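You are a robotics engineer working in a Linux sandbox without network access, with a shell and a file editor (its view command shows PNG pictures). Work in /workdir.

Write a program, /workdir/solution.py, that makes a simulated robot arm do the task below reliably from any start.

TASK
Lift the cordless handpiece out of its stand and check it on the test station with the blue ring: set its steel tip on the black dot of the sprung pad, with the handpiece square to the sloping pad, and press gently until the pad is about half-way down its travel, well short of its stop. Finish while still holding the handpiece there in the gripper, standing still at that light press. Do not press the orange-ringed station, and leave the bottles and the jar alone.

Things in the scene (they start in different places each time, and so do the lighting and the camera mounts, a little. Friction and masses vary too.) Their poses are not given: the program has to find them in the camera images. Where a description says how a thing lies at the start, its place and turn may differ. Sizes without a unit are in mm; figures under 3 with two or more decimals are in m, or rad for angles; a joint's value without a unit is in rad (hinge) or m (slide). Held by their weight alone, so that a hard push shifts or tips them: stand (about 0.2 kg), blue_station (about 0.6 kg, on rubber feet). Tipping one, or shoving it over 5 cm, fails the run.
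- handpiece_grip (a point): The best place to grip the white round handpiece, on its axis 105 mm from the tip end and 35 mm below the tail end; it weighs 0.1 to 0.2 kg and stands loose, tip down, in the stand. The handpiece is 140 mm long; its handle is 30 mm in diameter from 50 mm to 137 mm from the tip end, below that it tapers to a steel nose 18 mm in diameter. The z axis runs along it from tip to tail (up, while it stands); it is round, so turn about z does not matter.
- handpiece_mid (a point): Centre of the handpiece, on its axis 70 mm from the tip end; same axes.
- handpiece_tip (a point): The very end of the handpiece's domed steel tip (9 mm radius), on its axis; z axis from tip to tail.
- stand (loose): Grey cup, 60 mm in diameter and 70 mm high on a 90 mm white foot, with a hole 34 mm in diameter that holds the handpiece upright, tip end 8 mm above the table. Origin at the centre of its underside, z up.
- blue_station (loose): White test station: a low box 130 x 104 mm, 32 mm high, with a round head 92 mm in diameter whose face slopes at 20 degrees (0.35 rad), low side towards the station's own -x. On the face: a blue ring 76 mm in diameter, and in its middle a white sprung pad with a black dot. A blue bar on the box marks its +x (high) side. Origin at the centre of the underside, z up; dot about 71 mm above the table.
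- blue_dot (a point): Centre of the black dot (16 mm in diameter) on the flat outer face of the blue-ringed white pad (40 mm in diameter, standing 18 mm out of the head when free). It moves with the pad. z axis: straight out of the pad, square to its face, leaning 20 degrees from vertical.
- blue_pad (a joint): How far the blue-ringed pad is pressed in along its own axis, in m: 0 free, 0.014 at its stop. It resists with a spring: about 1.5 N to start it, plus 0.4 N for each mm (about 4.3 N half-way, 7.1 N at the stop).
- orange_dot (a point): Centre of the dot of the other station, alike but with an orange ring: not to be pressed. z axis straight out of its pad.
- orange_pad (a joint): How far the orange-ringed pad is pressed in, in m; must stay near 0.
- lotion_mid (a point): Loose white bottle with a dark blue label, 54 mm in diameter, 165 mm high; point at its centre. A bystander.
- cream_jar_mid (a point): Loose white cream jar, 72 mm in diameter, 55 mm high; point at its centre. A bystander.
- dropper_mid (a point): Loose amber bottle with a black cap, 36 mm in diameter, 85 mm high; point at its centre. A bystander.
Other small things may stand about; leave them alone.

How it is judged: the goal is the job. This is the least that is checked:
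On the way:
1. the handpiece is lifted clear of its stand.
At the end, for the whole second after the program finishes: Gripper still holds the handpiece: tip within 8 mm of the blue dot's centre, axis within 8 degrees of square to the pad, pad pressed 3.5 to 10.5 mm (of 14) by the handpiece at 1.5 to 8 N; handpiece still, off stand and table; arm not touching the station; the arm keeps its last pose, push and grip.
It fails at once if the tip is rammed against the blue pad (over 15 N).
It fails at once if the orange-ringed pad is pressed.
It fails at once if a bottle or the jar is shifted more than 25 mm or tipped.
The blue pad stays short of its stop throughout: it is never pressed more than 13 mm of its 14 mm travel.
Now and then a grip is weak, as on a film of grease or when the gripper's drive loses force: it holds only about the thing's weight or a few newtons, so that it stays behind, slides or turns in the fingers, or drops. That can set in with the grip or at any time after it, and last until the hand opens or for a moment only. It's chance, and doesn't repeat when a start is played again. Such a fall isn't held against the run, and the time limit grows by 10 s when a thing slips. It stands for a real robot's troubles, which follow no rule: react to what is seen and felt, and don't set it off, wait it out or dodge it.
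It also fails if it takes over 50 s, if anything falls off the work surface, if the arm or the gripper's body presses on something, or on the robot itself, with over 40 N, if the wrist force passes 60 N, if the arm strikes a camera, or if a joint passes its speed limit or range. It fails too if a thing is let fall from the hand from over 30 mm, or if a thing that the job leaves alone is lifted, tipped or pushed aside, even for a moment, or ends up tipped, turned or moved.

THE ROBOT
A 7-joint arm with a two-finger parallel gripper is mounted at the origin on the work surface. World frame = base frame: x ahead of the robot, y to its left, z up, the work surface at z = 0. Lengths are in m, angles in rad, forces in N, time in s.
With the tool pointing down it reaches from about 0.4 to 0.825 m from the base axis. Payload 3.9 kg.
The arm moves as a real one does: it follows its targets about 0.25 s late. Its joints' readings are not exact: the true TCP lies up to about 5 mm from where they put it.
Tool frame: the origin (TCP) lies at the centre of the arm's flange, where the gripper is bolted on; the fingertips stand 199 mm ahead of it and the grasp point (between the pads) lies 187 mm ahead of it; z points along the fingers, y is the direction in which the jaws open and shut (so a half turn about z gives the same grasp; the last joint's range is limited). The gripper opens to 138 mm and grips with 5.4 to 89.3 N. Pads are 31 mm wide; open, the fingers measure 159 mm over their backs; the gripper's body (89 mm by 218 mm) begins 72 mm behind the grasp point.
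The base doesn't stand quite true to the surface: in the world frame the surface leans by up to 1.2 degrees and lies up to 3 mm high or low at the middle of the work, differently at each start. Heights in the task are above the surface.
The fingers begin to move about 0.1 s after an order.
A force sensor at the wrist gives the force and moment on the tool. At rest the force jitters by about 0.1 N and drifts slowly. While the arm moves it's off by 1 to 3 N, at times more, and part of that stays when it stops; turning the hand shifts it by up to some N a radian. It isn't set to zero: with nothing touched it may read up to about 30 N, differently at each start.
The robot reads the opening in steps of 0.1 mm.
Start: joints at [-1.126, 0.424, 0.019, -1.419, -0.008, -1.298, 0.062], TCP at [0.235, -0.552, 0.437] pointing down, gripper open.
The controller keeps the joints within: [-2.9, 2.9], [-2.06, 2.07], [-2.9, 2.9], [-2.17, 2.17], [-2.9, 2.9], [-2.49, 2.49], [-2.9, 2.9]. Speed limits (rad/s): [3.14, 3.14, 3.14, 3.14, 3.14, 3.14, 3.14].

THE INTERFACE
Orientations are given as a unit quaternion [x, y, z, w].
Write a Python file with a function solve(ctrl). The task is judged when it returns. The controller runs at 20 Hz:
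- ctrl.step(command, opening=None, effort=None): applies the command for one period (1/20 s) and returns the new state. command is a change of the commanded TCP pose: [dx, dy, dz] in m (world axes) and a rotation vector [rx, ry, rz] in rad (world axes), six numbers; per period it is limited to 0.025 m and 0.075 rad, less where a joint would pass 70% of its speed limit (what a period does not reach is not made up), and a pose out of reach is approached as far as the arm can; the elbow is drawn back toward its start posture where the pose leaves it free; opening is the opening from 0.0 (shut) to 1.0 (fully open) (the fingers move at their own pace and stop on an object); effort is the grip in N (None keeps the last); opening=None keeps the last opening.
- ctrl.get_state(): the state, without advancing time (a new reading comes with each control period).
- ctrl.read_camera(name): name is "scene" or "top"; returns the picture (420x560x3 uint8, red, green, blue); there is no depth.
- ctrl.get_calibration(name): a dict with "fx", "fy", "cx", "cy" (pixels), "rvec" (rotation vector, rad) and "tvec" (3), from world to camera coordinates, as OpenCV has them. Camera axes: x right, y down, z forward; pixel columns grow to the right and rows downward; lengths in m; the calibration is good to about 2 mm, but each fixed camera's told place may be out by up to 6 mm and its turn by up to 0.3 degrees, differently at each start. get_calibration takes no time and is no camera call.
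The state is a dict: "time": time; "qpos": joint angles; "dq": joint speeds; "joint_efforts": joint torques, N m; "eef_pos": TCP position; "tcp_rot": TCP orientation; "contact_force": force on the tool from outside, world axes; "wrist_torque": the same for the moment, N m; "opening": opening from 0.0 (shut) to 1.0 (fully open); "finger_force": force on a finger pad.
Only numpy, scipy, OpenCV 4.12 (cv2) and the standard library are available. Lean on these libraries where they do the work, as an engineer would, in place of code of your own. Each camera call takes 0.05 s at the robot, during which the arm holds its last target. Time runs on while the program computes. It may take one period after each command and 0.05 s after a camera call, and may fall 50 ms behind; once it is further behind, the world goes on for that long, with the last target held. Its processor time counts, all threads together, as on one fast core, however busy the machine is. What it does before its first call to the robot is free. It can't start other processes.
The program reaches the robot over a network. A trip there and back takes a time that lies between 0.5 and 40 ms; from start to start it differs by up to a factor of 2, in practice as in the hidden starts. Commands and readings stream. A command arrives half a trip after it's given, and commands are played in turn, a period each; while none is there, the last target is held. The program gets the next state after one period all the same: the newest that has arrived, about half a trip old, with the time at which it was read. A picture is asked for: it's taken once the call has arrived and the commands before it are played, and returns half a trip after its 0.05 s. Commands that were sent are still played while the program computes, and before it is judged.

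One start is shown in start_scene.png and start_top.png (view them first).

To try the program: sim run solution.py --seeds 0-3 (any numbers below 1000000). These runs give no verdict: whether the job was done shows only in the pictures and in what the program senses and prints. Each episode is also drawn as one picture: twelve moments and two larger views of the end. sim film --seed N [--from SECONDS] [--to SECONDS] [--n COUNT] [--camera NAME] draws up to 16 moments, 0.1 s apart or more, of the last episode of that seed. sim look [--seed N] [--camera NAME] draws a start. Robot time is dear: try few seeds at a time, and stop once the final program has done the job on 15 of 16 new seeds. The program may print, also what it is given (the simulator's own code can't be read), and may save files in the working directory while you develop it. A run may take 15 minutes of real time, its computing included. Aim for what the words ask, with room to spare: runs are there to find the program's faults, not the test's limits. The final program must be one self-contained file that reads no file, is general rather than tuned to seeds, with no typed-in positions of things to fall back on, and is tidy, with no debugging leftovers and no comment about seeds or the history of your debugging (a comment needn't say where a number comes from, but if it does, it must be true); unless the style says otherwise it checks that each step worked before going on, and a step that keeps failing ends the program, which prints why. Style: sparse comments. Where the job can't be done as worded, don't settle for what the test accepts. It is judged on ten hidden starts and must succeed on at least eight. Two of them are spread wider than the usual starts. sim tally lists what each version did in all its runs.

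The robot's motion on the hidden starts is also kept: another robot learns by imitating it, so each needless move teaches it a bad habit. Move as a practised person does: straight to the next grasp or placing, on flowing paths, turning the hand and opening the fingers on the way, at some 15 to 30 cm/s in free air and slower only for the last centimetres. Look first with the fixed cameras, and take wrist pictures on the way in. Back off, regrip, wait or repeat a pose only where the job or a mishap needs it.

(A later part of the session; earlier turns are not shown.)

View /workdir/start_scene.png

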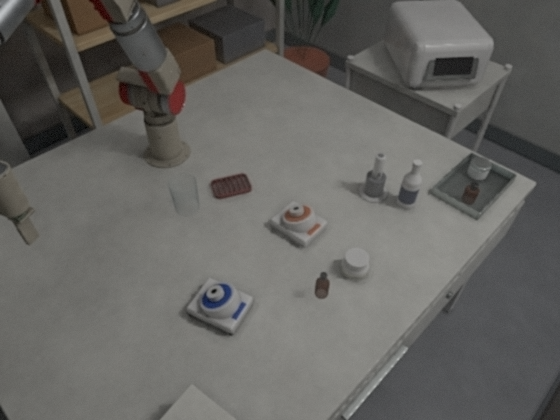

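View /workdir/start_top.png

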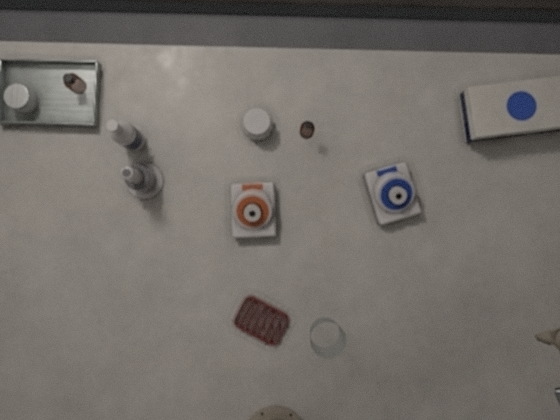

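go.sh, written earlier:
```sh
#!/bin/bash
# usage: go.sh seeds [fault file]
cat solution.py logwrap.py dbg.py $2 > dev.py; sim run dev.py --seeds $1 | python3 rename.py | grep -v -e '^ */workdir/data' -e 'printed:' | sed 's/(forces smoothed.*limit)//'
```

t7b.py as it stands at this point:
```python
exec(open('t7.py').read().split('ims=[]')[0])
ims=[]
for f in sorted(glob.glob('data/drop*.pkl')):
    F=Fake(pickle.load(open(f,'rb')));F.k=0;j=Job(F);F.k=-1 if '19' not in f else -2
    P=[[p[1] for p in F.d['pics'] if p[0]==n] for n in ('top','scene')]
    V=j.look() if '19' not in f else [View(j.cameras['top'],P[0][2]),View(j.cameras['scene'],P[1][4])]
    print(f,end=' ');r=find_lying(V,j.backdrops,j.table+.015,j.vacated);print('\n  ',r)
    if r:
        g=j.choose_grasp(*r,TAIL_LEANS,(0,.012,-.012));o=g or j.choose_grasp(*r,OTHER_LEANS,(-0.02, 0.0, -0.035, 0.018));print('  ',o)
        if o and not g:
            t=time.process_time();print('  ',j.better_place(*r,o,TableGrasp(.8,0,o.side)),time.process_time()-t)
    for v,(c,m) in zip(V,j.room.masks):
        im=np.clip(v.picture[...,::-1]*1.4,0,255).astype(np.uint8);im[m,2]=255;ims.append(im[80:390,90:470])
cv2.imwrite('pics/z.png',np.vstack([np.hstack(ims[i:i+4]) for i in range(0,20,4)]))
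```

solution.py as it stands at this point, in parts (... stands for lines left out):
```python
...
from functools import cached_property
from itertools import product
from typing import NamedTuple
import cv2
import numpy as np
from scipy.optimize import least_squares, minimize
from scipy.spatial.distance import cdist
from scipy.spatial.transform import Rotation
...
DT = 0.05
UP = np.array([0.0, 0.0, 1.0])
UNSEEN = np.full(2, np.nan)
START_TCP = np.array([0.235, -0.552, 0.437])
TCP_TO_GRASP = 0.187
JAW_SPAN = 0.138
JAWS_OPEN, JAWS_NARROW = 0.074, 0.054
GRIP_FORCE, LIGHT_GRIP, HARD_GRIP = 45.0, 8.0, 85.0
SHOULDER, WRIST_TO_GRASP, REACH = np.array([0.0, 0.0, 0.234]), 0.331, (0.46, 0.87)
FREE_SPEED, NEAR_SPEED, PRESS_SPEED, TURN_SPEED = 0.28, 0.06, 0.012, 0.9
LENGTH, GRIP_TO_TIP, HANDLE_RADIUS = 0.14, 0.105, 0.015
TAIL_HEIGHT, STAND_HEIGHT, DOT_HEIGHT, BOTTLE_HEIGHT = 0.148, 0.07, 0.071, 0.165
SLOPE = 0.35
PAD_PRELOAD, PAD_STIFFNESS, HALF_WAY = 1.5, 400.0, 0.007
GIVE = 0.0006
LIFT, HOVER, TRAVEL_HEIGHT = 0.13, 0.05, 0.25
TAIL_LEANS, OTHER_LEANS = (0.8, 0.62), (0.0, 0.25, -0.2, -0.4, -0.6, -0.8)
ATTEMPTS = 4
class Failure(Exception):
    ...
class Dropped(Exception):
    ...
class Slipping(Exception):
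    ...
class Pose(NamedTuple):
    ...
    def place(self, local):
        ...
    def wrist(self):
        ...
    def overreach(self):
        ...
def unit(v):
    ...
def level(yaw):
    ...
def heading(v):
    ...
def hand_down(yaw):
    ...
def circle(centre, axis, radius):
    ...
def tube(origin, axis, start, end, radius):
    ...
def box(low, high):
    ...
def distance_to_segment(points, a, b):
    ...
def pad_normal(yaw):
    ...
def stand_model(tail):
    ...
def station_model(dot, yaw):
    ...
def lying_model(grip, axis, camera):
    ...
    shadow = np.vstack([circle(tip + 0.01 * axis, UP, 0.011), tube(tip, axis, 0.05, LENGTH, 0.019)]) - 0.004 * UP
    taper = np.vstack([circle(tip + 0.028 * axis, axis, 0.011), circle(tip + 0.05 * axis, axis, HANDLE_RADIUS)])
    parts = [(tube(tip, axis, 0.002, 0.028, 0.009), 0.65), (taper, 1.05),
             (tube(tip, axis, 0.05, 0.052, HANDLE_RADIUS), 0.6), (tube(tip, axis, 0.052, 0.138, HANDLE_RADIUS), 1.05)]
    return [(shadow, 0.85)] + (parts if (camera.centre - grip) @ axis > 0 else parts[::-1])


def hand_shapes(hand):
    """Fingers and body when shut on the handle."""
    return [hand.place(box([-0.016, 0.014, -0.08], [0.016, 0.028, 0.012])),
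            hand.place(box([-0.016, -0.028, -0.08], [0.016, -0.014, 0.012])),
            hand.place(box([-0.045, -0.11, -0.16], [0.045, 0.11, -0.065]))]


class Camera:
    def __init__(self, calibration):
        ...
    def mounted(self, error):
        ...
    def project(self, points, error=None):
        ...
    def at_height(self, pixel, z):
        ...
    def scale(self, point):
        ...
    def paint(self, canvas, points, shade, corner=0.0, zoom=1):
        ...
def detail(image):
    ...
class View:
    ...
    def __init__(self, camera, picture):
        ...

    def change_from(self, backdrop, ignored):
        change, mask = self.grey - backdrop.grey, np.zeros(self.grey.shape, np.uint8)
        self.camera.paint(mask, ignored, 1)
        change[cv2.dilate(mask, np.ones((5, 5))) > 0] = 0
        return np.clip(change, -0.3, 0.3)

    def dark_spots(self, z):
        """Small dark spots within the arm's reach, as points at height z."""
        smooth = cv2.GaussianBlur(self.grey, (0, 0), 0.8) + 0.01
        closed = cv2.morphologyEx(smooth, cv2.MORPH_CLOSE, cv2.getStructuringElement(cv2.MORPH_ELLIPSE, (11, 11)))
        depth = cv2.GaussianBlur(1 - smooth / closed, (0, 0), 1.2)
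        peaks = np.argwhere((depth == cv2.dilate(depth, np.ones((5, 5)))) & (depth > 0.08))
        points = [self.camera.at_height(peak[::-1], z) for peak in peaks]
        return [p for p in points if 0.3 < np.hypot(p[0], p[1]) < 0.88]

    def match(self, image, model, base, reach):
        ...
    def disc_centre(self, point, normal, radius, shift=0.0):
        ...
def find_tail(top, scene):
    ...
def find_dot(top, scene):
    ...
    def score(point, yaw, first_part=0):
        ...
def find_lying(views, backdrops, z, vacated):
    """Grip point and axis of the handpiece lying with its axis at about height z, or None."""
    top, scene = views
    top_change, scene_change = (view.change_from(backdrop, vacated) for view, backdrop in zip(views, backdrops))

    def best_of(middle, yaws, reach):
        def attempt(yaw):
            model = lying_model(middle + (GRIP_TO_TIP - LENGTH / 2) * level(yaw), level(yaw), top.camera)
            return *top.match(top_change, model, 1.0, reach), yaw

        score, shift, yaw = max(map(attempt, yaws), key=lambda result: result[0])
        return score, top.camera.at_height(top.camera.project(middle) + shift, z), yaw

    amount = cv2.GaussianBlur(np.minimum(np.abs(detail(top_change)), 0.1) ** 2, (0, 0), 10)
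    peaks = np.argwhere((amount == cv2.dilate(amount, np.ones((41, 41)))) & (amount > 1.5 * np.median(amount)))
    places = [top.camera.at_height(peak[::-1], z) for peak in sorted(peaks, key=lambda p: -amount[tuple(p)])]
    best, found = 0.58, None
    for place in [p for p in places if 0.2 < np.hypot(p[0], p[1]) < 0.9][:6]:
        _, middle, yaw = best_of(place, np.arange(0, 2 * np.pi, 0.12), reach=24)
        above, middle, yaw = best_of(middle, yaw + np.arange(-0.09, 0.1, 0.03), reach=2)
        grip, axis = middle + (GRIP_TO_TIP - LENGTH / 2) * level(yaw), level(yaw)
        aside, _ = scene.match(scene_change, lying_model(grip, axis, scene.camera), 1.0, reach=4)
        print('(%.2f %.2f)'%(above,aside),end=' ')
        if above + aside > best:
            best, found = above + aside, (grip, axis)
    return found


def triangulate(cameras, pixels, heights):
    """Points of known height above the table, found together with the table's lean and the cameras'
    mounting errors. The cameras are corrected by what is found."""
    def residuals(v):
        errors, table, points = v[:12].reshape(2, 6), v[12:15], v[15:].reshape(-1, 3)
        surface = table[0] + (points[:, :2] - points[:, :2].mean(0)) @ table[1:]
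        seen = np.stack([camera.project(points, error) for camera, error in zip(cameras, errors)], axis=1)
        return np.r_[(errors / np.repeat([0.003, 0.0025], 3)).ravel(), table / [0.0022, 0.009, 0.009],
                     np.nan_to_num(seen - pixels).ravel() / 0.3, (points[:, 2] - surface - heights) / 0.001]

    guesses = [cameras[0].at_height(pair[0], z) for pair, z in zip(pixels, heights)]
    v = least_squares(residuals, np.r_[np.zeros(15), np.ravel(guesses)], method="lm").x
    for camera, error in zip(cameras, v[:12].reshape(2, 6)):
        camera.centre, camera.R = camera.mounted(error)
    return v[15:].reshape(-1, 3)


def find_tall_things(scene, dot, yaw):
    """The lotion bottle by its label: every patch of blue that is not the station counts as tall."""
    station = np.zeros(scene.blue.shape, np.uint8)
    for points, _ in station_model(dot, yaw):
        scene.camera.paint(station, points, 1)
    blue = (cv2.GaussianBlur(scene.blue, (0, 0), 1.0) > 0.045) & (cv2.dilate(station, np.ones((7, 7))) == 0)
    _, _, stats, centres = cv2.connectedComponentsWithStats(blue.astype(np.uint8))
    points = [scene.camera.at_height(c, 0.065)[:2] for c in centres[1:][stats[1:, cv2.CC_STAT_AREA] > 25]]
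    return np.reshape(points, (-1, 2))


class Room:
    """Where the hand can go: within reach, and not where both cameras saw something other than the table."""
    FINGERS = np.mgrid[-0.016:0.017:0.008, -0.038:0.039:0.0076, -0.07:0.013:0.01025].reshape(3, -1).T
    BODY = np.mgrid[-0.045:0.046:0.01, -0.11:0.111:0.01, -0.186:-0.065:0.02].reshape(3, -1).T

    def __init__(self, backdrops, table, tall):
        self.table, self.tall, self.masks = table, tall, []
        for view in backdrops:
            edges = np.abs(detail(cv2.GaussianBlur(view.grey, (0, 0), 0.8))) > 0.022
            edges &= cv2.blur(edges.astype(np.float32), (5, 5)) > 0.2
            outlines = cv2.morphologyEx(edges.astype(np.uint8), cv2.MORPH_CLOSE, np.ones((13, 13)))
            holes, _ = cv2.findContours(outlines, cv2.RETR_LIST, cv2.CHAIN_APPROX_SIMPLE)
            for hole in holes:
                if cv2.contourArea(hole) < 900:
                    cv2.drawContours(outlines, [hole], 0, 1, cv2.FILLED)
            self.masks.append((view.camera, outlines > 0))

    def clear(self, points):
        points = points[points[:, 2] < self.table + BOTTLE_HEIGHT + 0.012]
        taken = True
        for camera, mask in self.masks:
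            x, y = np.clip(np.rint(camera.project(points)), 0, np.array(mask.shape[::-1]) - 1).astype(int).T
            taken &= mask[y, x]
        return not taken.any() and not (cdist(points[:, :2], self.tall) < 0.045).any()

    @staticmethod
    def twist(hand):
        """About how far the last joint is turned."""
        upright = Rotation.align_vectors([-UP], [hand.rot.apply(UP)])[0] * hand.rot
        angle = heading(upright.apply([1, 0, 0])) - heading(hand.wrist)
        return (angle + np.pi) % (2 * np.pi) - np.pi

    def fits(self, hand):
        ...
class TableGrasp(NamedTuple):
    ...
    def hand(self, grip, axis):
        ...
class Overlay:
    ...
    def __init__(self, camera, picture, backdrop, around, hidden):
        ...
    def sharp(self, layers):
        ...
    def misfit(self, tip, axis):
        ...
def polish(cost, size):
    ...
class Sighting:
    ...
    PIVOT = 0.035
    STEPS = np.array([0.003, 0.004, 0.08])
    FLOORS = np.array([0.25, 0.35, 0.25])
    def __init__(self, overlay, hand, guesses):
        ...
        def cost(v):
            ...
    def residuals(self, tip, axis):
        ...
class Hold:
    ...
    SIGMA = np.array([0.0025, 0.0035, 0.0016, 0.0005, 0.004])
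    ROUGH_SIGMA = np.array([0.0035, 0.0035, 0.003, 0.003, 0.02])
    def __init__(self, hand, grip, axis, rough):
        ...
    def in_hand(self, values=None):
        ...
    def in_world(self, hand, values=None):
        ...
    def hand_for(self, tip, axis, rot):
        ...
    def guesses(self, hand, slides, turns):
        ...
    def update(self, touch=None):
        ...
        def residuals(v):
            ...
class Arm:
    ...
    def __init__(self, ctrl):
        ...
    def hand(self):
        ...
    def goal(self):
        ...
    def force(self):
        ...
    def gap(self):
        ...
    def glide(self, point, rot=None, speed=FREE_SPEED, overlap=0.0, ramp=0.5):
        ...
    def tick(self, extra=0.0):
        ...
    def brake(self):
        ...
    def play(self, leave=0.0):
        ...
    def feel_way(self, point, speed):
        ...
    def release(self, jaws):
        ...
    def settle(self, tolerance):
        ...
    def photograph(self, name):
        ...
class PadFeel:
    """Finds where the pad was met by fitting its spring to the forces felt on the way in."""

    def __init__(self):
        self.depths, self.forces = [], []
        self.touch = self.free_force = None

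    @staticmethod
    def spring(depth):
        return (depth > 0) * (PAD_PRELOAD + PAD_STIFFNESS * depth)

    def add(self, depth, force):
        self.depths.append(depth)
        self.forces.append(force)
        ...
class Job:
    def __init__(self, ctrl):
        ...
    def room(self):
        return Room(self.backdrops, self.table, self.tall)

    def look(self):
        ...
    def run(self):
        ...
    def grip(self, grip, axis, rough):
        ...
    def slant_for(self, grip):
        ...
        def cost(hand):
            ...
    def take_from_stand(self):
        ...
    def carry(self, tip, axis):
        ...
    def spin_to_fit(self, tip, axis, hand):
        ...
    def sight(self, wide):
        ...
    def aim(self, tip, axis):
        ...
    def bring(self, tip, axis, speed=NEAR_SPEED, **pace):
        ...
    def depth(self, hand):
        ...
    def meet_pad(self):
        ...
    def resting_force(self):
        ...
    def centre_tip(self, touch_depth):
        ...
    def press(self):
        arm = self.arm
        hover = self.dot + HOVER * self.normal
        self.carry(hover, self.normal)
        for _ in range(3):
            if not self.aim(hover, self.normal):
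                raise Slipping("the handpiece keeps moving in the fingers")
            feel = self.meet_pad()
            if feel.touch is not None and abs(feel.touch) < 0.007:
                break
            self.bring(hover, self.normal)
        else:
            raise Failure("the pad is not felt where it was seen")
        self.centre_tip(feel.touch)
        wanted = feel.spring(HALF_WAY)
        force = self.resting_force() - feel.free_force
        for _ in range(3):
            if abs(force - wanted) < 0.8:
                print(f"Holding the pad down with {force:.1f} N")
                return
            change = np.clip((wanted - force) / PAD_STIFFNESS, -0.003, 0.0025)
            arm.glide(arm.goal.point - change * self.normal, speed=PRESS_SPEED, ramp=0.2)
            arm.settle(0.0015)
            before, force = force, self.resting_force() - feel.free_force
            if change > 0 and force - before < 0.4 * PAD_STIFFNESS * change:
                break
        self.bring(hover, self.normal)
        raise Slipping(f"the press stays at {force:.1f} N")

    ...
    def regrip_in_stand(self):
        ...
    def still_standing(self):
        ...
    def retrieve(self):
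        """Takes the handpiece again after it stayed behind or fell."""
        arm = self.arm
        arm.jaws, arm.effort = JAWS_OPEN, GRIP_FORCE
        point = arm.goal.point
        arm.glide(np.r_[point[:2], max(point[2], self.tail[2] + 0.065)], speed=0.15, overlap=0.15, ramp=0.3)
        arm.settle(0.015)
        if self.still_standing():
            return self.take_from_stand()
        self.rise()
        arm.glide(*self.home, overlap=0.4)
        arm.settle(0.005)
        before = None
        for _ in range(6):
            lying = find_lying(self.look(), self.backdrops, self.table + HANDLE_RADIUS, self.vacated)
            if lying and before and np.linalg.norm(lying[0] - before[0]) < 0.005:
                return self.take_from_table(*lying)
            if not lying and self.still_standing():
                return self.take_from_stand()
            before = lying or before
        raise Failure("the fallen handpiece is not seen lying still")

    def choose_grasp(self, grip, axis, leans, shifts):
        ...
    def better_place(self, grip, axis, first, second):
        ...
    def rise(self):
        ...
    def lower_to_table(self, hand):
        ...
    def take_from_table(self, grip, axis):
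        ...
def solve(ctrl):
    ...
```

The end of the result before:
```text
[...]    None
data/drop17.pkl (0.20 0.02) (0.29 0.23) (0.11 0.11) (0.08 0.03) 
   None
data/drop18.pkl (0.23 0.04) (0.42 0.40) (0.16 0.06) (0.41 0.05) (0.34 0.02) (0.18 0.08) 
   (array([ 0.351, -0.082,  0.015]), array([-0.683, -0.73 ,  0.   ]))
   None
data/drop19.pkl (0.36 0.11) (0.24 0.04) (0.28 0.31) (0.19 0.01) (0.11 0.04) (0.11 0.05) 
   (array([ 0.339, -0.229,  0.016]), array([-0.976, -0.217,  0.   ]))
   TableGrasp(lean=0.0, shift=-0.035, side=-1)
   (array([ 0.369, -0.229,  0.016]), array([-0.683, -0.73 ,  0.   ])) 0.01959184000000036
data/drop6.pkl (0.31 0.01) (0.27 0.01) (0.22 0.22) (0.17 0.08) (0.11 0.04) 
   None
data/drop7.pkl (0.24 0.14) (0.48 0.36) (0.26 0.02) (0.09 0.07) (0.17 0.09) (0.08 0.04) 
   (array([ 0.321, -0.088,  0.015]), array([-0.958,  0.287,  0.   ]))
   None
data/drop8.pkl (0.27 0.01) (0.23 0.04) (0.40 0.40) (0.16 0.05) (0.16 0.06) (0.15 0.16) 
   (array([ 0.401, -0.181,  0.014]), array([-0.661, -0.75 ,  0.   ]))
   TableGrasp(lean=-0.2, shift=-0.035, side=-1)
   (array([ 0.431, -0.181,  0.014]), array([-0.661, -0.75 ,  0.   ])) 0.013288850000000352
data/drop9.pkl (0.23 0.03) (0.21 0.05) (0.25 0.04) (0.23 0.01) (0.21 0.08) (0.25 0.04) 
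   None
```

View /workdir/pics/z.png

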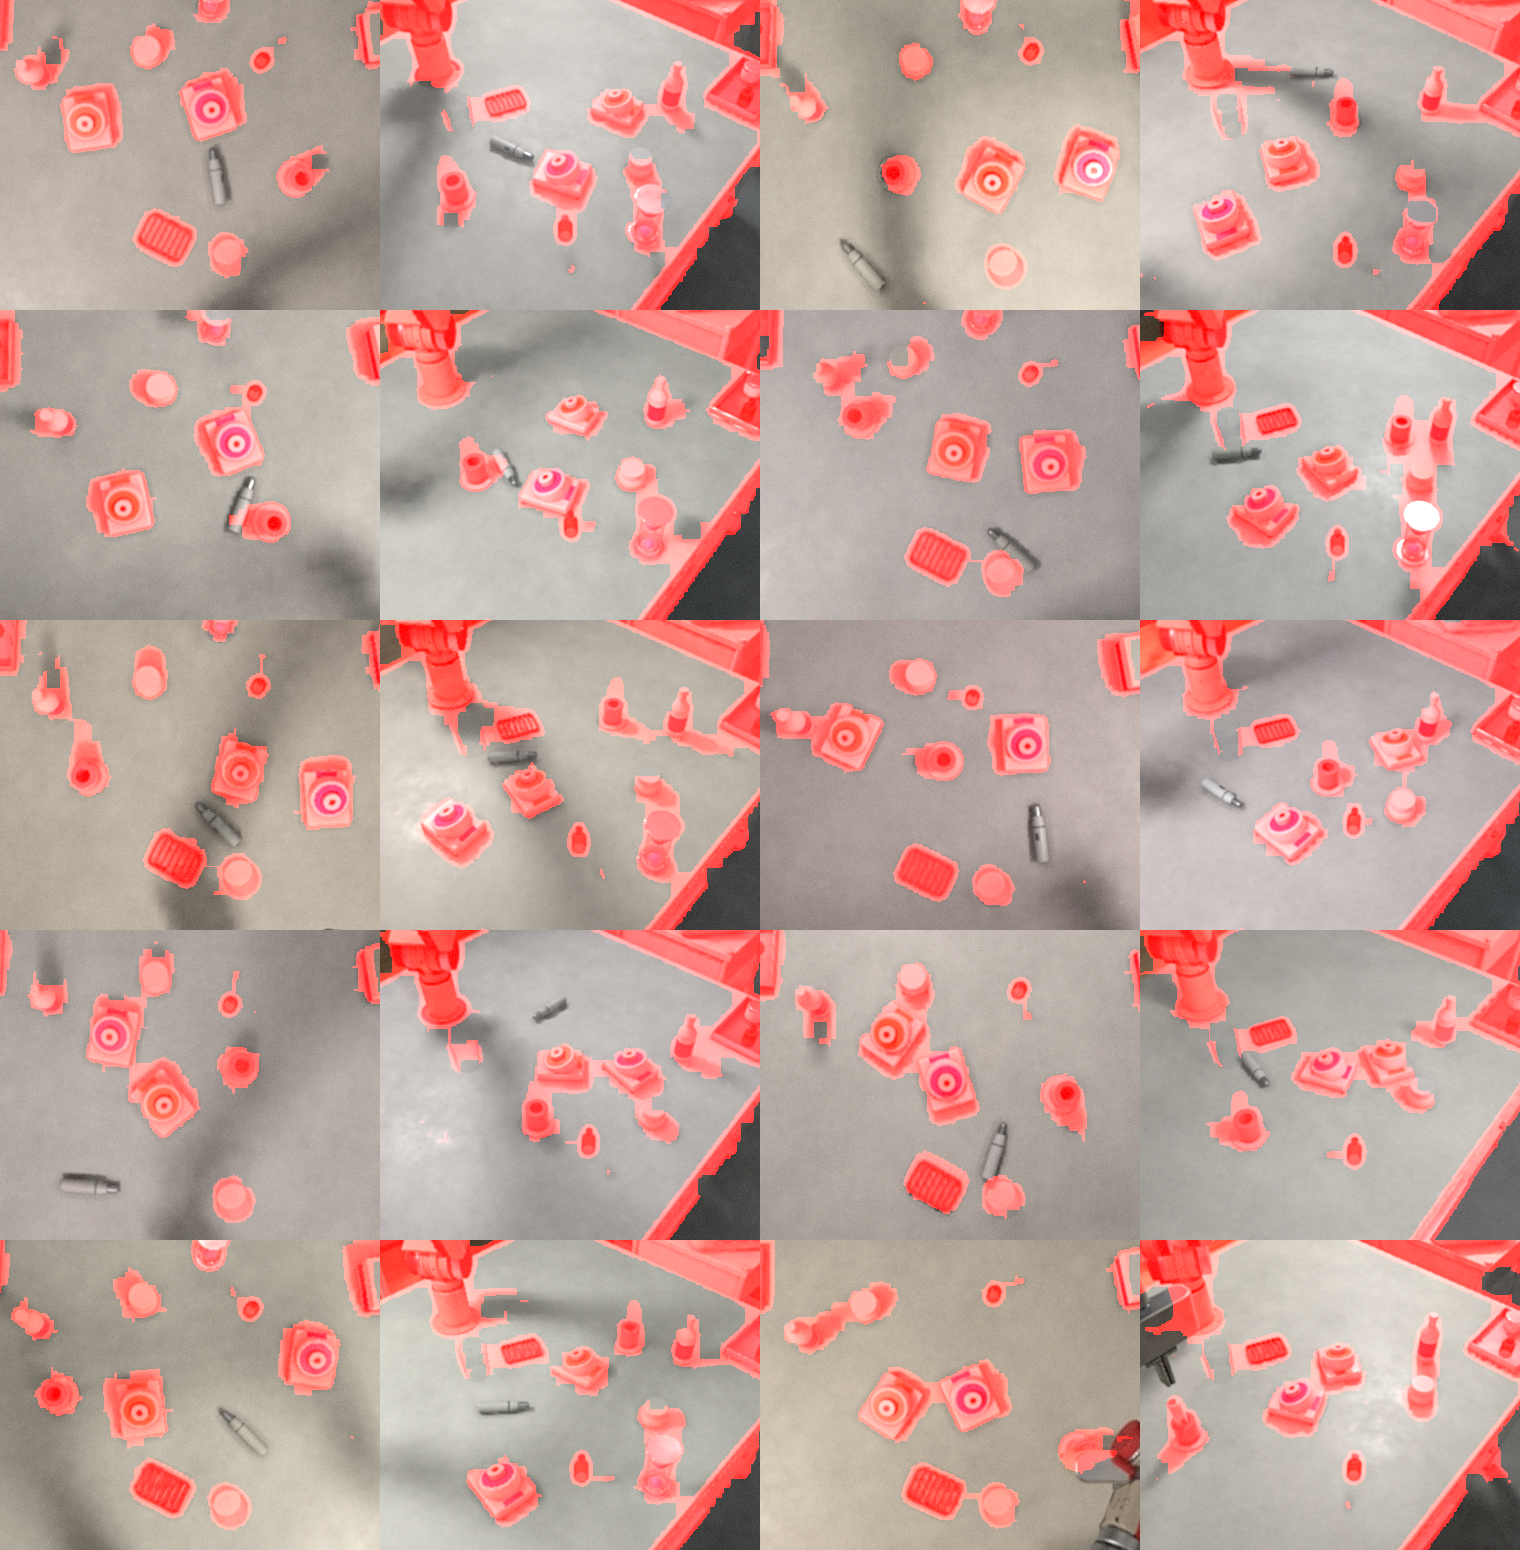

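```bash
cd /workdir; python3 - <<'E'
s=open('solution.py').read()
def rep(a,b,n=1):
    global s
    assert s.count(a)>=1,a
    s=s.replace(a,b,n)
def between(a,b,new):
    global s
    i=s.index(a);j=s.index(b,i);s=s[:i]+new+s[j:]
rep("return np.clip(change, -0.3, 0.3)","return change")
between("    best, found = 0.58, None","def triangulate",'''    best, found = 0.55, None
    for place, first in product([p for p in places if 0.2 < np.hypot(p[0], p[1]) < 0.9][:5], (0, np.pi)):
        _, middle, yaw = best_of(place, first + np.arange(0, np.pi, 0.12), reach=24)
        above, middle, yaw = best_of(middle, yaw + np.arange(-0.09, 0.1, 0.03), reach=2)
        grip, axis = middle + (GRIP_TO_TIP - LENGTH / 2) * level(yaw), level(yaw)
        aside, _ = scene.match(scene_change, lying_model(grip, axis, scene.camera), 1.0, reach=4)
        print('(%.2f %.2f)'%(above,aside),end=' ')
        if above + aside > best:
            best, found = above + aside, (grip, axis)
    return found


''')
between('class Room:','    @staticmethod\n    def twist','''class Room:
    """Where the hand can go: within reach, and not into anything that showed on the table at the start."""
    FINGERS = np.mgrid[-0.016:0.017:0.008, -0.038:0.039:0.0076, -0.07:0.013:0.01025].reshape(3, -1).T
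    BODY = np.mgrid[-0.045:0.046:0.01, -0.11:0.111:0.01, -0.192:-0.07:0.02].reshape(3, -1).T

    def __init__(self, top, scene, table, tall):
        self.top, self.scene, self.table, self.tall = top.camera, scene.camera, table, tall
        self.from_above, self.from_aside = top.outlines(0.022), scene.outlines(0.022)
        self.opaque = cv2.dilate(top.outlines(0.075), np.ones((11, 11)))

    @staticmethod
    def inside(camera, mask, points):
        x, y = np.clip(np.rint(camera.project(points)), 0, np.array(mask.shape[::-1]) - 1).astype(int).T
        return mask[y, x] > 0

    def clear(self, points):
        """A point is taken if both cameras say so; glass may show from above only."""
        points = points[points[:, 2] < self.table + BOTTLE_HEIGHT + 0.012]
        glassy = ~self.inside(self.top, self.opaque, points) & (points[:, 2] < self.table + 0.125)
        taken = self.inside(self.top, self.from_above, points) & (glassy | self.inside(self.scene, self.from_aside, points))
        return not taken.any() and not (cdist(points[:, :2], self.tall) < 0.045).any()

''')
rep('Room(self.backdrops, self.table','Room(*self.backdrops, self.table')
rep('''    def dark_spots(self''','''    def outlines(self, contrast):
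        """A mask of the things whose edges have this much contrast."""
        edges = np.abs(detail(cv2.GaussianBlur(self.grey, (0, 0), 0.8))) > contrast
        edges &= cv2.blur(edges.astype(np.float32), (5, 5)) > 0.2
        mask = cv2.morphologyEx(edges.astype(np.uint8), cv2.MORPH_CLOSE, np.ones((13, 13)))
        for contour in cv2.findContours(mask, cv2.RETR_LIST, cv2.CHAIN_APPROX_SIMPLE)[0]:
            if cv2.contourArea(contour) < 900:
                cv2.drawContours(mask, [contour], 0, 1, cv2.FILLED)
        return mask

    def dark_spots(self''')
open('solution.py','w').write(s)
t=open('t7b.py').read()
t=t.replace("zip(V,j.room.masks)","zip(V,[(0,j.room.from_above>0),(0,(j.room.from_above>0)&(j.room.opaque==0))])").replace("im=np.clip(v.picture","im=np.clip(V[0].picture")
open('t7b.py','w').write(t)
E
export OMP_NUM_THREADS=1 OPENBLAS_NUM_THREADS=1; python3 t7b.py
cat > t10.py <<'E'
exec(open('t7.py').read().split('ims=[]')[0])
import solution as So, io, contextlib, re
D=[]
for f,yaw in (('10',188),('11',224),('16',166),('17',222),('18',227),('19',187),('6',88),('7',165),('8',228)):
    F=Fake(pickle.load(open(f'data/drop{f}.pkl','rb')));F.k=0;j=Job(F);F.k=-1
    P=[[p[1] for p in F.d['pics'] if p[0]==n] for n in ('top','scene')]
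    D.append((j,j.look() if '19' not in f else [View(j.cameras['top'],P[0][2]),View(j.cameras['scene'],P[1][4])],yaw))
def mk(halo,nose,ring,white,hl,rw=.015):
    def lying_model(grip, axis, camera):
        tip = grip - GRIP_TO_TIP * axis
        shadow = np.vstack([circle(tip + 0.01 * axis, UP, 0.011), tube(tip, axis, 0.05, LENGTH, 0.019)]) - 0.004 * UP
        taper = np.vstack([circle(tip + 0.028 * axis, axis, 0.011), circle(tip + 0.05 * axis, axis, rw)])
        parts = [(tube(tip, axis, 0.002, 0.028, 0.009), nose), (taper, white),(tube(tip, axis, 0.05, 0.0525, .015), ring), (tube(tip, axis, 0.0525, 0.138, rw), white)]
        return [(shadow, halo)] + (parts if (camera.centre - grip) @ axis > 0 else parts[::-1])+([(tube(tip+.005*UP,axis,.008,.026,.0025),hl)] if hl else [])
    return lying_model
for a in [(.85,.65,.6,1.05,0),(.85,.65,.6,1.05,1),(.75,.65,.6,1.,0),(.75,.6,.6,1.,1),(.75,.6,.5,1.,1,.013),(.8,.7,.5,1.05,1,.013)]:
    So.lying_model=mk(*a);out=[]
    for j,V,yaw in D:
        b=io.StringIO()
        with contextlib.redirect_stdout(b): r=find_lying(V,j.backdrops,j.table+.015,j.vacated)
        sc=sorted([float(x)+float(y) for x,y in re.findall(r'\((\S+) (\S+)\)',b.getvalue())])[::-1]
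        out.append('%.2f/%.2f:%s'%(sc[0],sc[1],'--' if r is None else round((np.degrees(heading(r[1]))-yaw+180)%360-180)))
    print(a,' '.join(out))
E
python3 t10.py
```

View /workdir/pics/z.png

```text
data/drop10.pkl (0.25 0.03) (0.22 0.01) (0.29 0.03) (0.26 0.03) (0.32 0.18) (0.41 0.26) (0.08 0.08) (0.10 0.05) 
   (array([ 0.402, -0.086,  0.015]), array([-0.978, -0.208,  0.   ]))
   TableGrasp(lean=0.0, shift=-0.02, side=-1)
   (array([ 0.312, -0.296,  0.015]), array([-0.689, -0.724,  0.   ])) 0.2880647700000001
data/drop11.pkl (0.25 0.08) (0.25 0.09) (0.27 0.05) (0.17 0.04) (0.37 0.29) (0.47 0.34) (0.17 0.22) (0.22 0.14) (0.09 0.04) (0.12 0.04) 
   (array([0.218, 0.2  , 0.014]), array([-0.732, -0.682,  0.   ]))
   TableGrasp(lean=-0.4, shift=-0.02, side=-1)
   (array([0.308, 0.26 , 0.014]), array([-0.732,  0.682,  0.   ])) 0.07543750000000005
data/drop16.pkl (0.38 0.34) (0.38 0.38) (0.23 0.04) (0.28 0.02) (0.11 0.03) (0.08 0.02) (0.37 0.06) (0.33 0.03) (0.18 0.07) (0.18 0.06) 
   (array([ 0.407, -0.104,  0.015]), array([ 0.928, -0.372,  0.   ]))
   None
data/drop17.pkl (0.33 0.23) (0.38 0.37) (0.18 0.03) (0.21 0.02) (0.10 0.09) (0.10 0.06) (0.08 0.03) (0.08 0.03) 
   (array([ 0.276, -0.157,  0.014]), array([-0.667, -0.745,  0.   ]))
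   None
data/drop18.pkl (0.27 0.07) (0.25 0.04) (0.29 0.06) (0.28 0.06) (0.21 0.03) (0.25 0.02) (0.37 0.25) (0.45 0.43) (0.16 0.06) (0.12 0.05) 
   (array([ 0.351, -0.082,  0.015]), array([-0.689, -0.724,  0.   ]))
   None
data/drop19.pkl (0.25 0.12) (0.32 0.02) (0.33 0.12) (0.33 0.12) (0.28 0.26) (0.37 0.38) (0.10 0.02) (0.12 0.10) (0.07 0.11) (0.11 0.05) 
   (array([ 0.339, -0.229,  0.016]), array([-0.978, -0.208,  0.   ]))
   TableGrasp(lean=0.0, shift=-0.035, side=-1)
   (array([ 0.399, -0.229,  0.016]), array([-0.689, -0.724,  0.   ])) 0.03182240000000025
data/drop6.pkl (0.25 0.05) (0.22 0.02) (0.30 0.01) (0.35 0.02) (0.36 0.36) (0.27 0.29) (0.12 0.05) (0.17 0.08) (0.11 0.04) (0.08 0.01) 
   (array([0.273, 0.263, 0.015]), array([-0.019,  1.   ,  0.   ]))
   TableGrasp(lean=0.8, shift=0, side=1)
data/drop7.pkl (0.23 0.16) (0.23 0.12) (0.55 0.46) (0.43 0.26) (0.19 0.04) (0.21 0.02) (0.08 0.03) (0.08 0.04) (0.16 0.07) (0.12 0.24) 
   (array([ 0.321, -0.088,  0.015]), array([-0.958,  0.287,  0.   ]))
   None
data/drop8.pkl (0.21 0.05) (0.23 0.04) (0.24 0.03) (0.30 0.01) (0.26 0.10) (0.44 0.46) (0.13 0.06) (0.13 0.04) (0.16 0.06) (0.15 0.24) 
   (array([ 0.401, -0.179,  0.014]), array([-0.667, -0.745,  0.   ]))
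   TableGrasp(lean=-0.2, shift=-0.035, side=-1)
   (array([ 0.431, -0.179,  0.014]), array([-0.667, -0.745,  0.   ])) 0.013337889999999852
data/drop9.pkl (0.30 0.04) (0.28 0.06) (0.25 0.03) (0.24 0.03) (0.23 0.04) (0.24 0.05) (0.22 0.03) (0.23 0.01) (0.21 0.06) (0.16 0.09) 
   None
(0.85, 0.65, 0.6, 1.05, 0) 0.67/0.50:4 0.83/0.65:-1 0.75/0.73:172 0.74/0.56:6 0.89/0.60:-1 0.78/0.54:5 0.73/0.56:3 1.01/0.67:-2 0.92/0.38:0
(0.85, 0.65, 0.6, 1.05, 1) 0.85/0.46:4 0.96/0.68:-3 1.03/0.75:-8 0.77/0.51:8 0.98/0.56:1 1.01/0.97:-2 0.66/0.59:-5 1.00/0.63:-2 0.97/0.45:0
(0.75, 0.65, 0.6, 1.0, 0) 0.72/0.52:4 0.92/0.70:-1 0.88/0.82:-8 0.84/0.59:6 0.97/0.69:-1 0.70/0.64:5 0.73/0.65:5 1.08/0.75:-2 1.02/0.79:0
(0.75, 0.6, 0.6, 1.0, 1) 0.82/0.47:4 0.93/0.73:-1 1.04/0.78:-8 0.84/0.56:6 1.04/0.61:1 1.03/0.98:-2 0.72/0.64:-5 1.05/0.69:-2 1.05/0.44:0
(0.75, 0.6, 0.5, 1.0, 1, 0.013) 0.85/0.49:2 1.00/0.76:-1 0.99/0.78:-8 0.83/0.53:6 1.06/0.66:1 1.05/1.00:-2 0.69/0.61:-5 1.01/0.72:0 1.18/0.87:0
(0.8, 0.7, 0.5, 1.05, 1, 0.013) 0.84/0.55:4 1.02/0.78:-1 1.04/0.85:-8 0.79/0.52:6 1.08/0.71:1 1.06/0.70:-2 0.64/0.52:-5 1.05/0.76:0 1.18/0.88:0
```

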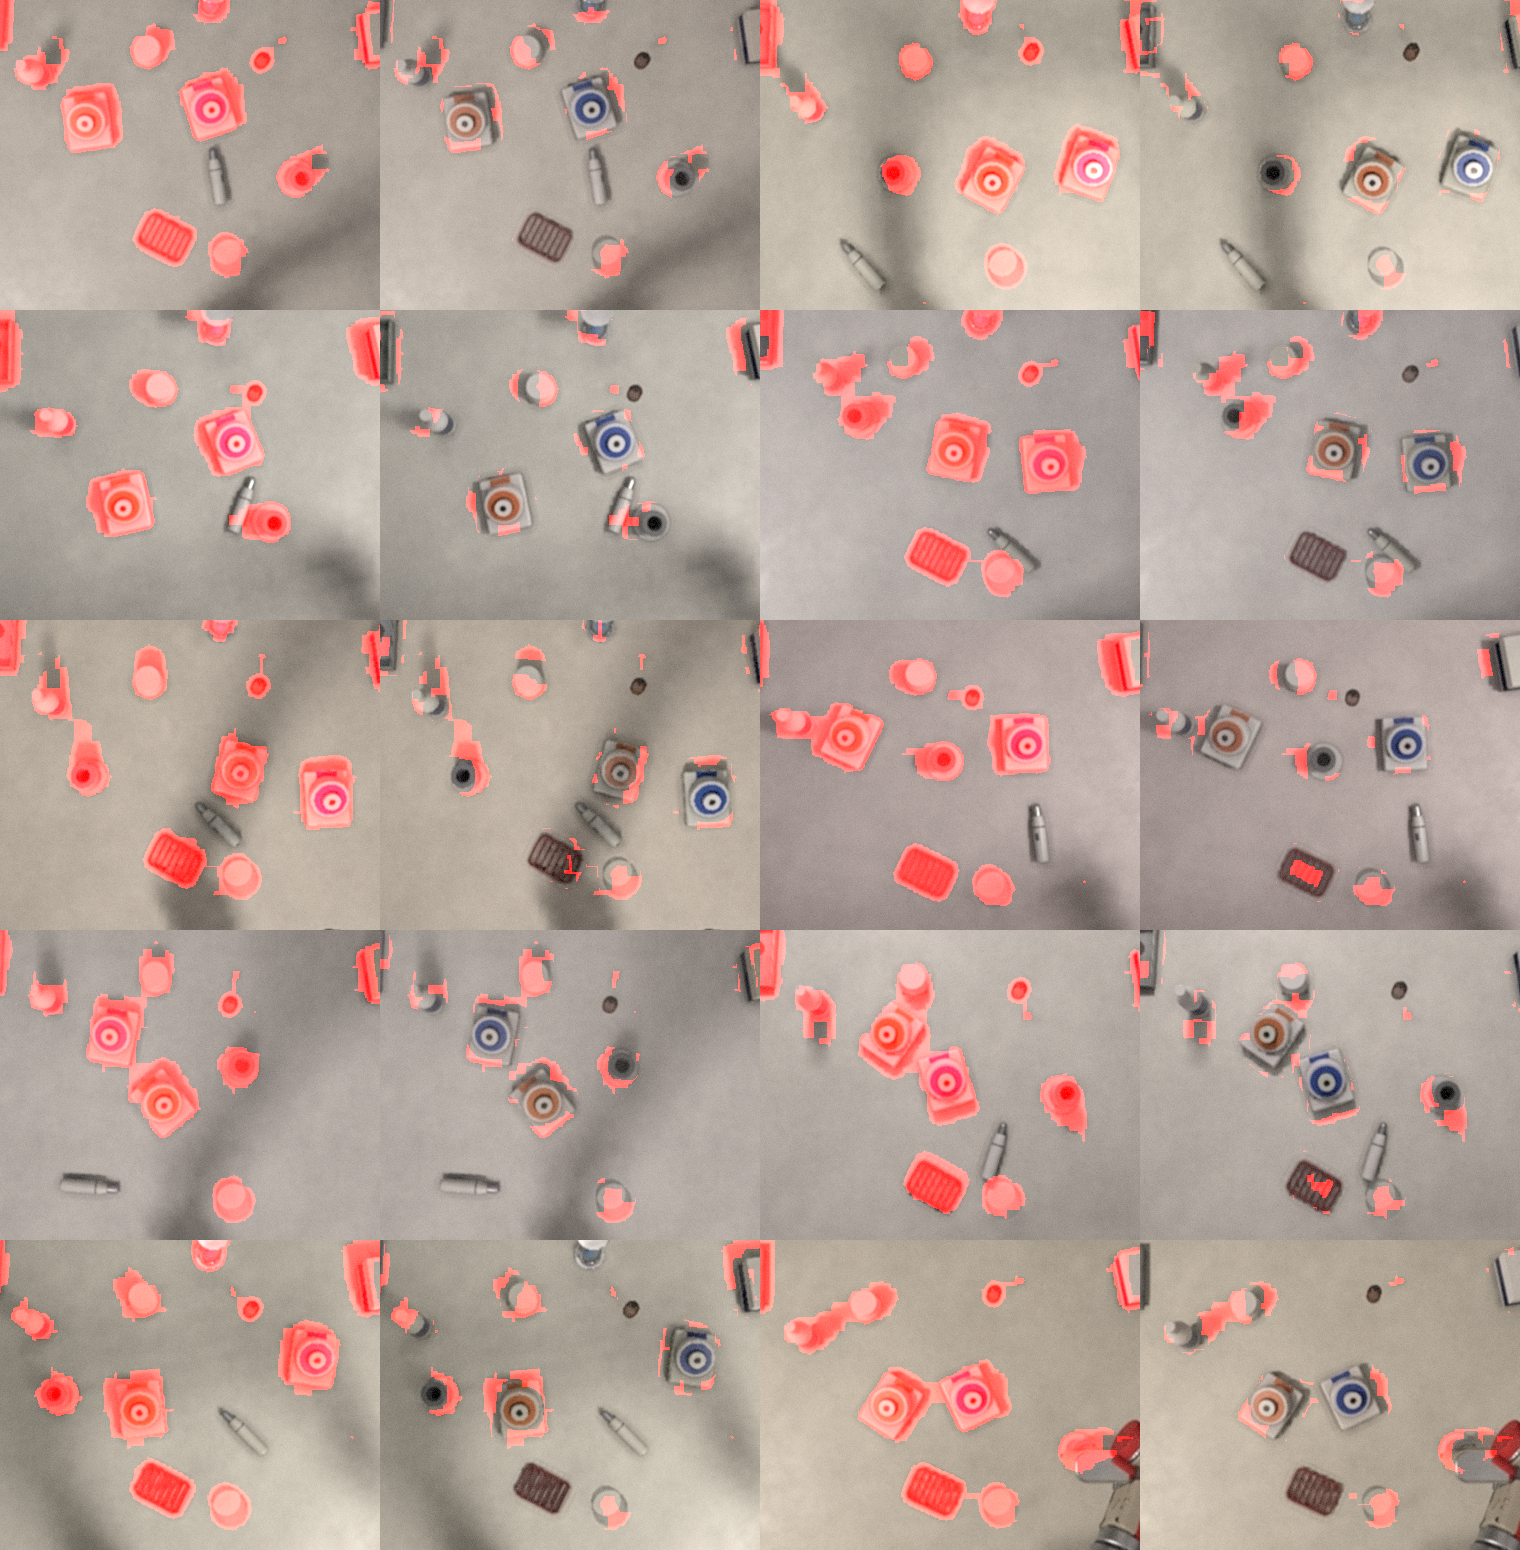

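```bash
cd /workdir; python3 - <<'E'
s=open('solution.py').read()
def rep(a,b,n=1):
    global s
    assert s.count(a)>=1,a
    s=s.replace(a,b,n)
def between(a,b,new):
    global s
    i=s.index(a);j=s.index(b,i);s=s[:i]+new+s[j:]
rep("        print('(%.2f %.2f)'%(above,aside),end=' ')\n","")
between("    parts = [(tube(tip, axis, 0.002","def hand_shapes",'''    parts = [(tube(tip, axis, 0.002, 0.028, 0.009), 0.6), (taper, 1.0),
             (tube(tip, axis, 0.05, 0.0525, HANDLE_RADIUS), 0.6), (tube(tip, axis, 0.0525, 0.138, HANDLE_RADIUS), 1.0)]
    glint = tube(tip + 0.005 * UP, axis, 0.008, 0.026, 0.0025)
    return [(shadow, 0.75), *(parts if (camera.centre - grip) @ axis > 0 else parts[::-1]), (glint, 1.0)]


''')
rep('''    def outlines(self, contrast):
        """A mask of the things whose edges have this much contrast."""''','''    def things(self):
        """A mask of what stands out from the table."""''')
rep('> contrast','> 0.022')
rep('''                cv2.drawContours(mask, [contour], 0, 1, cv2.FILLED)
        return mask''','''                cv2.drawContours(mask, [contour], 0, 1, cv2.FILLED)
        return cv2.morphologyEx(mask, cv2.MORPH_OPEN, np.ones((4, 4)))''')
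rep('np.ones((4, 4))','np.ones((5, 5))')
between("        self.from_above, self.from_aside =","\n    @staticmethod\n    def inside",'''        self.from_above, self.from_aside = top.things(), scene.things()
        labels = cv2.connectedComponents(self.from_above)[1]
        dark = top.grey < 0.6 * cv2.blur(top.grey, (41, 41))
        self.opaque = (np.bincount(labels.ravel(), dark.ravel()) > 10)[labels]
''')
rep("""            if not lying and self.still_standing():""","""            if not lying and self.still_standing():""")
open('solution.py','w').write(s)
E
export OMP_NUM_THREADS=1 OPENBLAS_NUM_THREADS=1; python3 t7b.py | grep -v '^data'
(cat f_base.py; echo 'FAULT=lambda h:[(1.3,1,.0306,True),(1.3,999,.0296,True)][h%2]') > f2.py; ./go.sh 20-23 f2.py
```

View /workdir/pics/z.png

```text
   (array([ 0.402, -0.086,  0.015]), array([-0.978, -0.208,  0.   ]))
   TableGrasp(lean=0.0, shift=-0.02, side=-1)
   (array([ 0.312, -0.296,  0.015]), array([-0.689, -0.724,  0.   ])) 0.28601914000000006
   (array([0.218, 0.2  , 0.014]), array([-0.732, -0.682,  0.   ]))
   TableGrasp(lean=-0.4, shift=-0.02, side=-1)
   (array([0.308, 0.26 , 0.014]), array([-0.732,  0.682,  0.   ])) 0.07716503999999968
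   (array([ 0.392, -0.099,  0.015]), array([-0.928,  0.372,  0.   ]))
   None
   (array([ 0.276, -0.157,  0.014]), array([-0.667, -0.745,  0.   ]))
   None
   (array([ 0.351, -0.082,  0.015]), array([-0.667, -0.745,  0.   ]))
   None
   (array([ 0.341, -0.23 ,  0.016]), array([-0.996, -0.09 ,  0.   ]))
   TableGrasp(lean=0.0, shift=-0.02, side=-1)
   (array([ 0.341, -0.26 ,  0.016]), array([-0.771, -0.637,  0.   ])) 0.021666930000000306
   (array([0.274, 0.262, 0.015]), array([0.13 , 0.991, 0.   ]))
   TableGrasp(lean=0.8, shift=0, side=1)
   (array([ 0.321, -0.088,  0.015]), array([-0.958,  0.287,  0.   ]))
   None
   (array([ 0.401, -0.179,  0.014]), array([-0.667, -0.745,  0.   ]))
   TableGrasp(lean=-0.2, shift=-0.035, side=-1)
   (array([ 0.431, -0.179,  0.014]), array([-0.667, -0.745,  0.   ])) 0.013451630000000492
   None
seed 20: ran (14.57 s, 0.28 s of it while the program computed)
  peaks : {'wrist_N': 4.53, 'joint_speed': 0.34}
    tail [549.3 267.5 144.9] dot [ 469.3 -169.1   73.7] yaw 26
       slant -0
       fault (1.3, 1, 0.0306, True)
       t 5.4 grip gap 29.5 ff 45.0
       sighting misfit 0.40 sigma*10 [3.6 6.1 4. ]    hold [ 0.   5.6 -1.2 -0.   0.1] 1
       sighting misfit 0.42 sigma*10 [3.6 5.8 4.2]    hold [-0.8  5.4 -1.6 -0.1  0.1] 2
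       t 11.8 touch 0.8
       hold [-0.4  5.6 -2.2 -0.1  0.1] 2
    Holding the pad down with 3.9 N
    end time 12.08
seed 21: ran (13.2 s, 0.25 s of it while the program computed)
  peaks : {'wrist_N': 5.37, 'joint_speed': 0.24}
    tail [ 600.4 -233.3  149.9] dot [611.9 254.4  70.5] yaw -23
       slant -0
       fault (1.3, 1, 0.0306, True)
       t 4.1 grip gap 29.3 ff 45.0
       sighting misfit 0.38 sigma*10 [4.  5.1 4.8]    hold [ 2.6 -2.4 -1.  -0.   0.1] 1
       sighting misfit 0.22 sigma*10 [3.8 4.7 4.9]    hold [ 3.1 -2.6 -0.8 -0.   0.1] 2
       t 10.4 touch -1.7
       hold [ 2.3 -3.7  0.4  0.1  0.1] 2
    Holding the pad down with 3.8 N
    end time 10.70
seed 22: ran (12.29 s, 0.23 s of it while the program computed)
  peaks : {'wrist_N': 5.64, 'joint_speed': 0.2}
    tail [ 559.8 -162.4  149.2] dot [544.3  86.7  71. ] yaw 19
       slant -0
       fault (1.3, 999, 0.0296, True)
       t 4.1 grip gap 29.3 ff 45.0
       sighting misfit 0.28 sigma*10 [3.6 4.7 3.9]    hold [-0.6  1.  -0.2  0.   0. ] 1
       sighting misfit 0.25 sigma*10 [3.5 5.3 3.8]    hold [-1.   1.3 -0.4 -0.  -0. ] 2
       t 9.5 touch 0.7
       hold [-0.6  1.7 -0.9 -0.1 -0. ] 2
    Holding the pad down with 3.8 N
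    end time 9.81
seed 23: ran (13.02 s, 0.27 s of it while the program computed)
  peaks : {'wrist_N': 3.3, 'joint_speed': 0.26}
    tail [487.4 148.6 148.2] dot [619.9  77.6  72.2] yaw -17
       slant -0
       fault (1.3, 1, 0.0306, True)
       t 5.1 grip gap 29.3 ff 45.0
       sighting misfit 0.43 sigma*10 [4.1 4.8 5. ]    hold [ 1.   1.4 -1.3 -0.   0.1] 1
       sighting misfit 0.44 sigma*10 [4.3 5.9 5.3]    hold [ 1.   1.8 -1.2 -0.   0.1] 2
       t 10.2 touch -1.2
       hold [ 0.3  1.1 -0.4  0.1  0.1] 2
    Holding the pad down with 3.9 N
    end time 10.52
seed 20 drawn, picture: /workdir/pics/film_44_20.png
seed 21 drawn, picture: /workdir/pics/film_44_21.png
seed 22 drawn, picture: /workdir/pics/film_44_22.png
seed 23 drawn, picture: /workdir/pics/film_44_23.png
4 run
```

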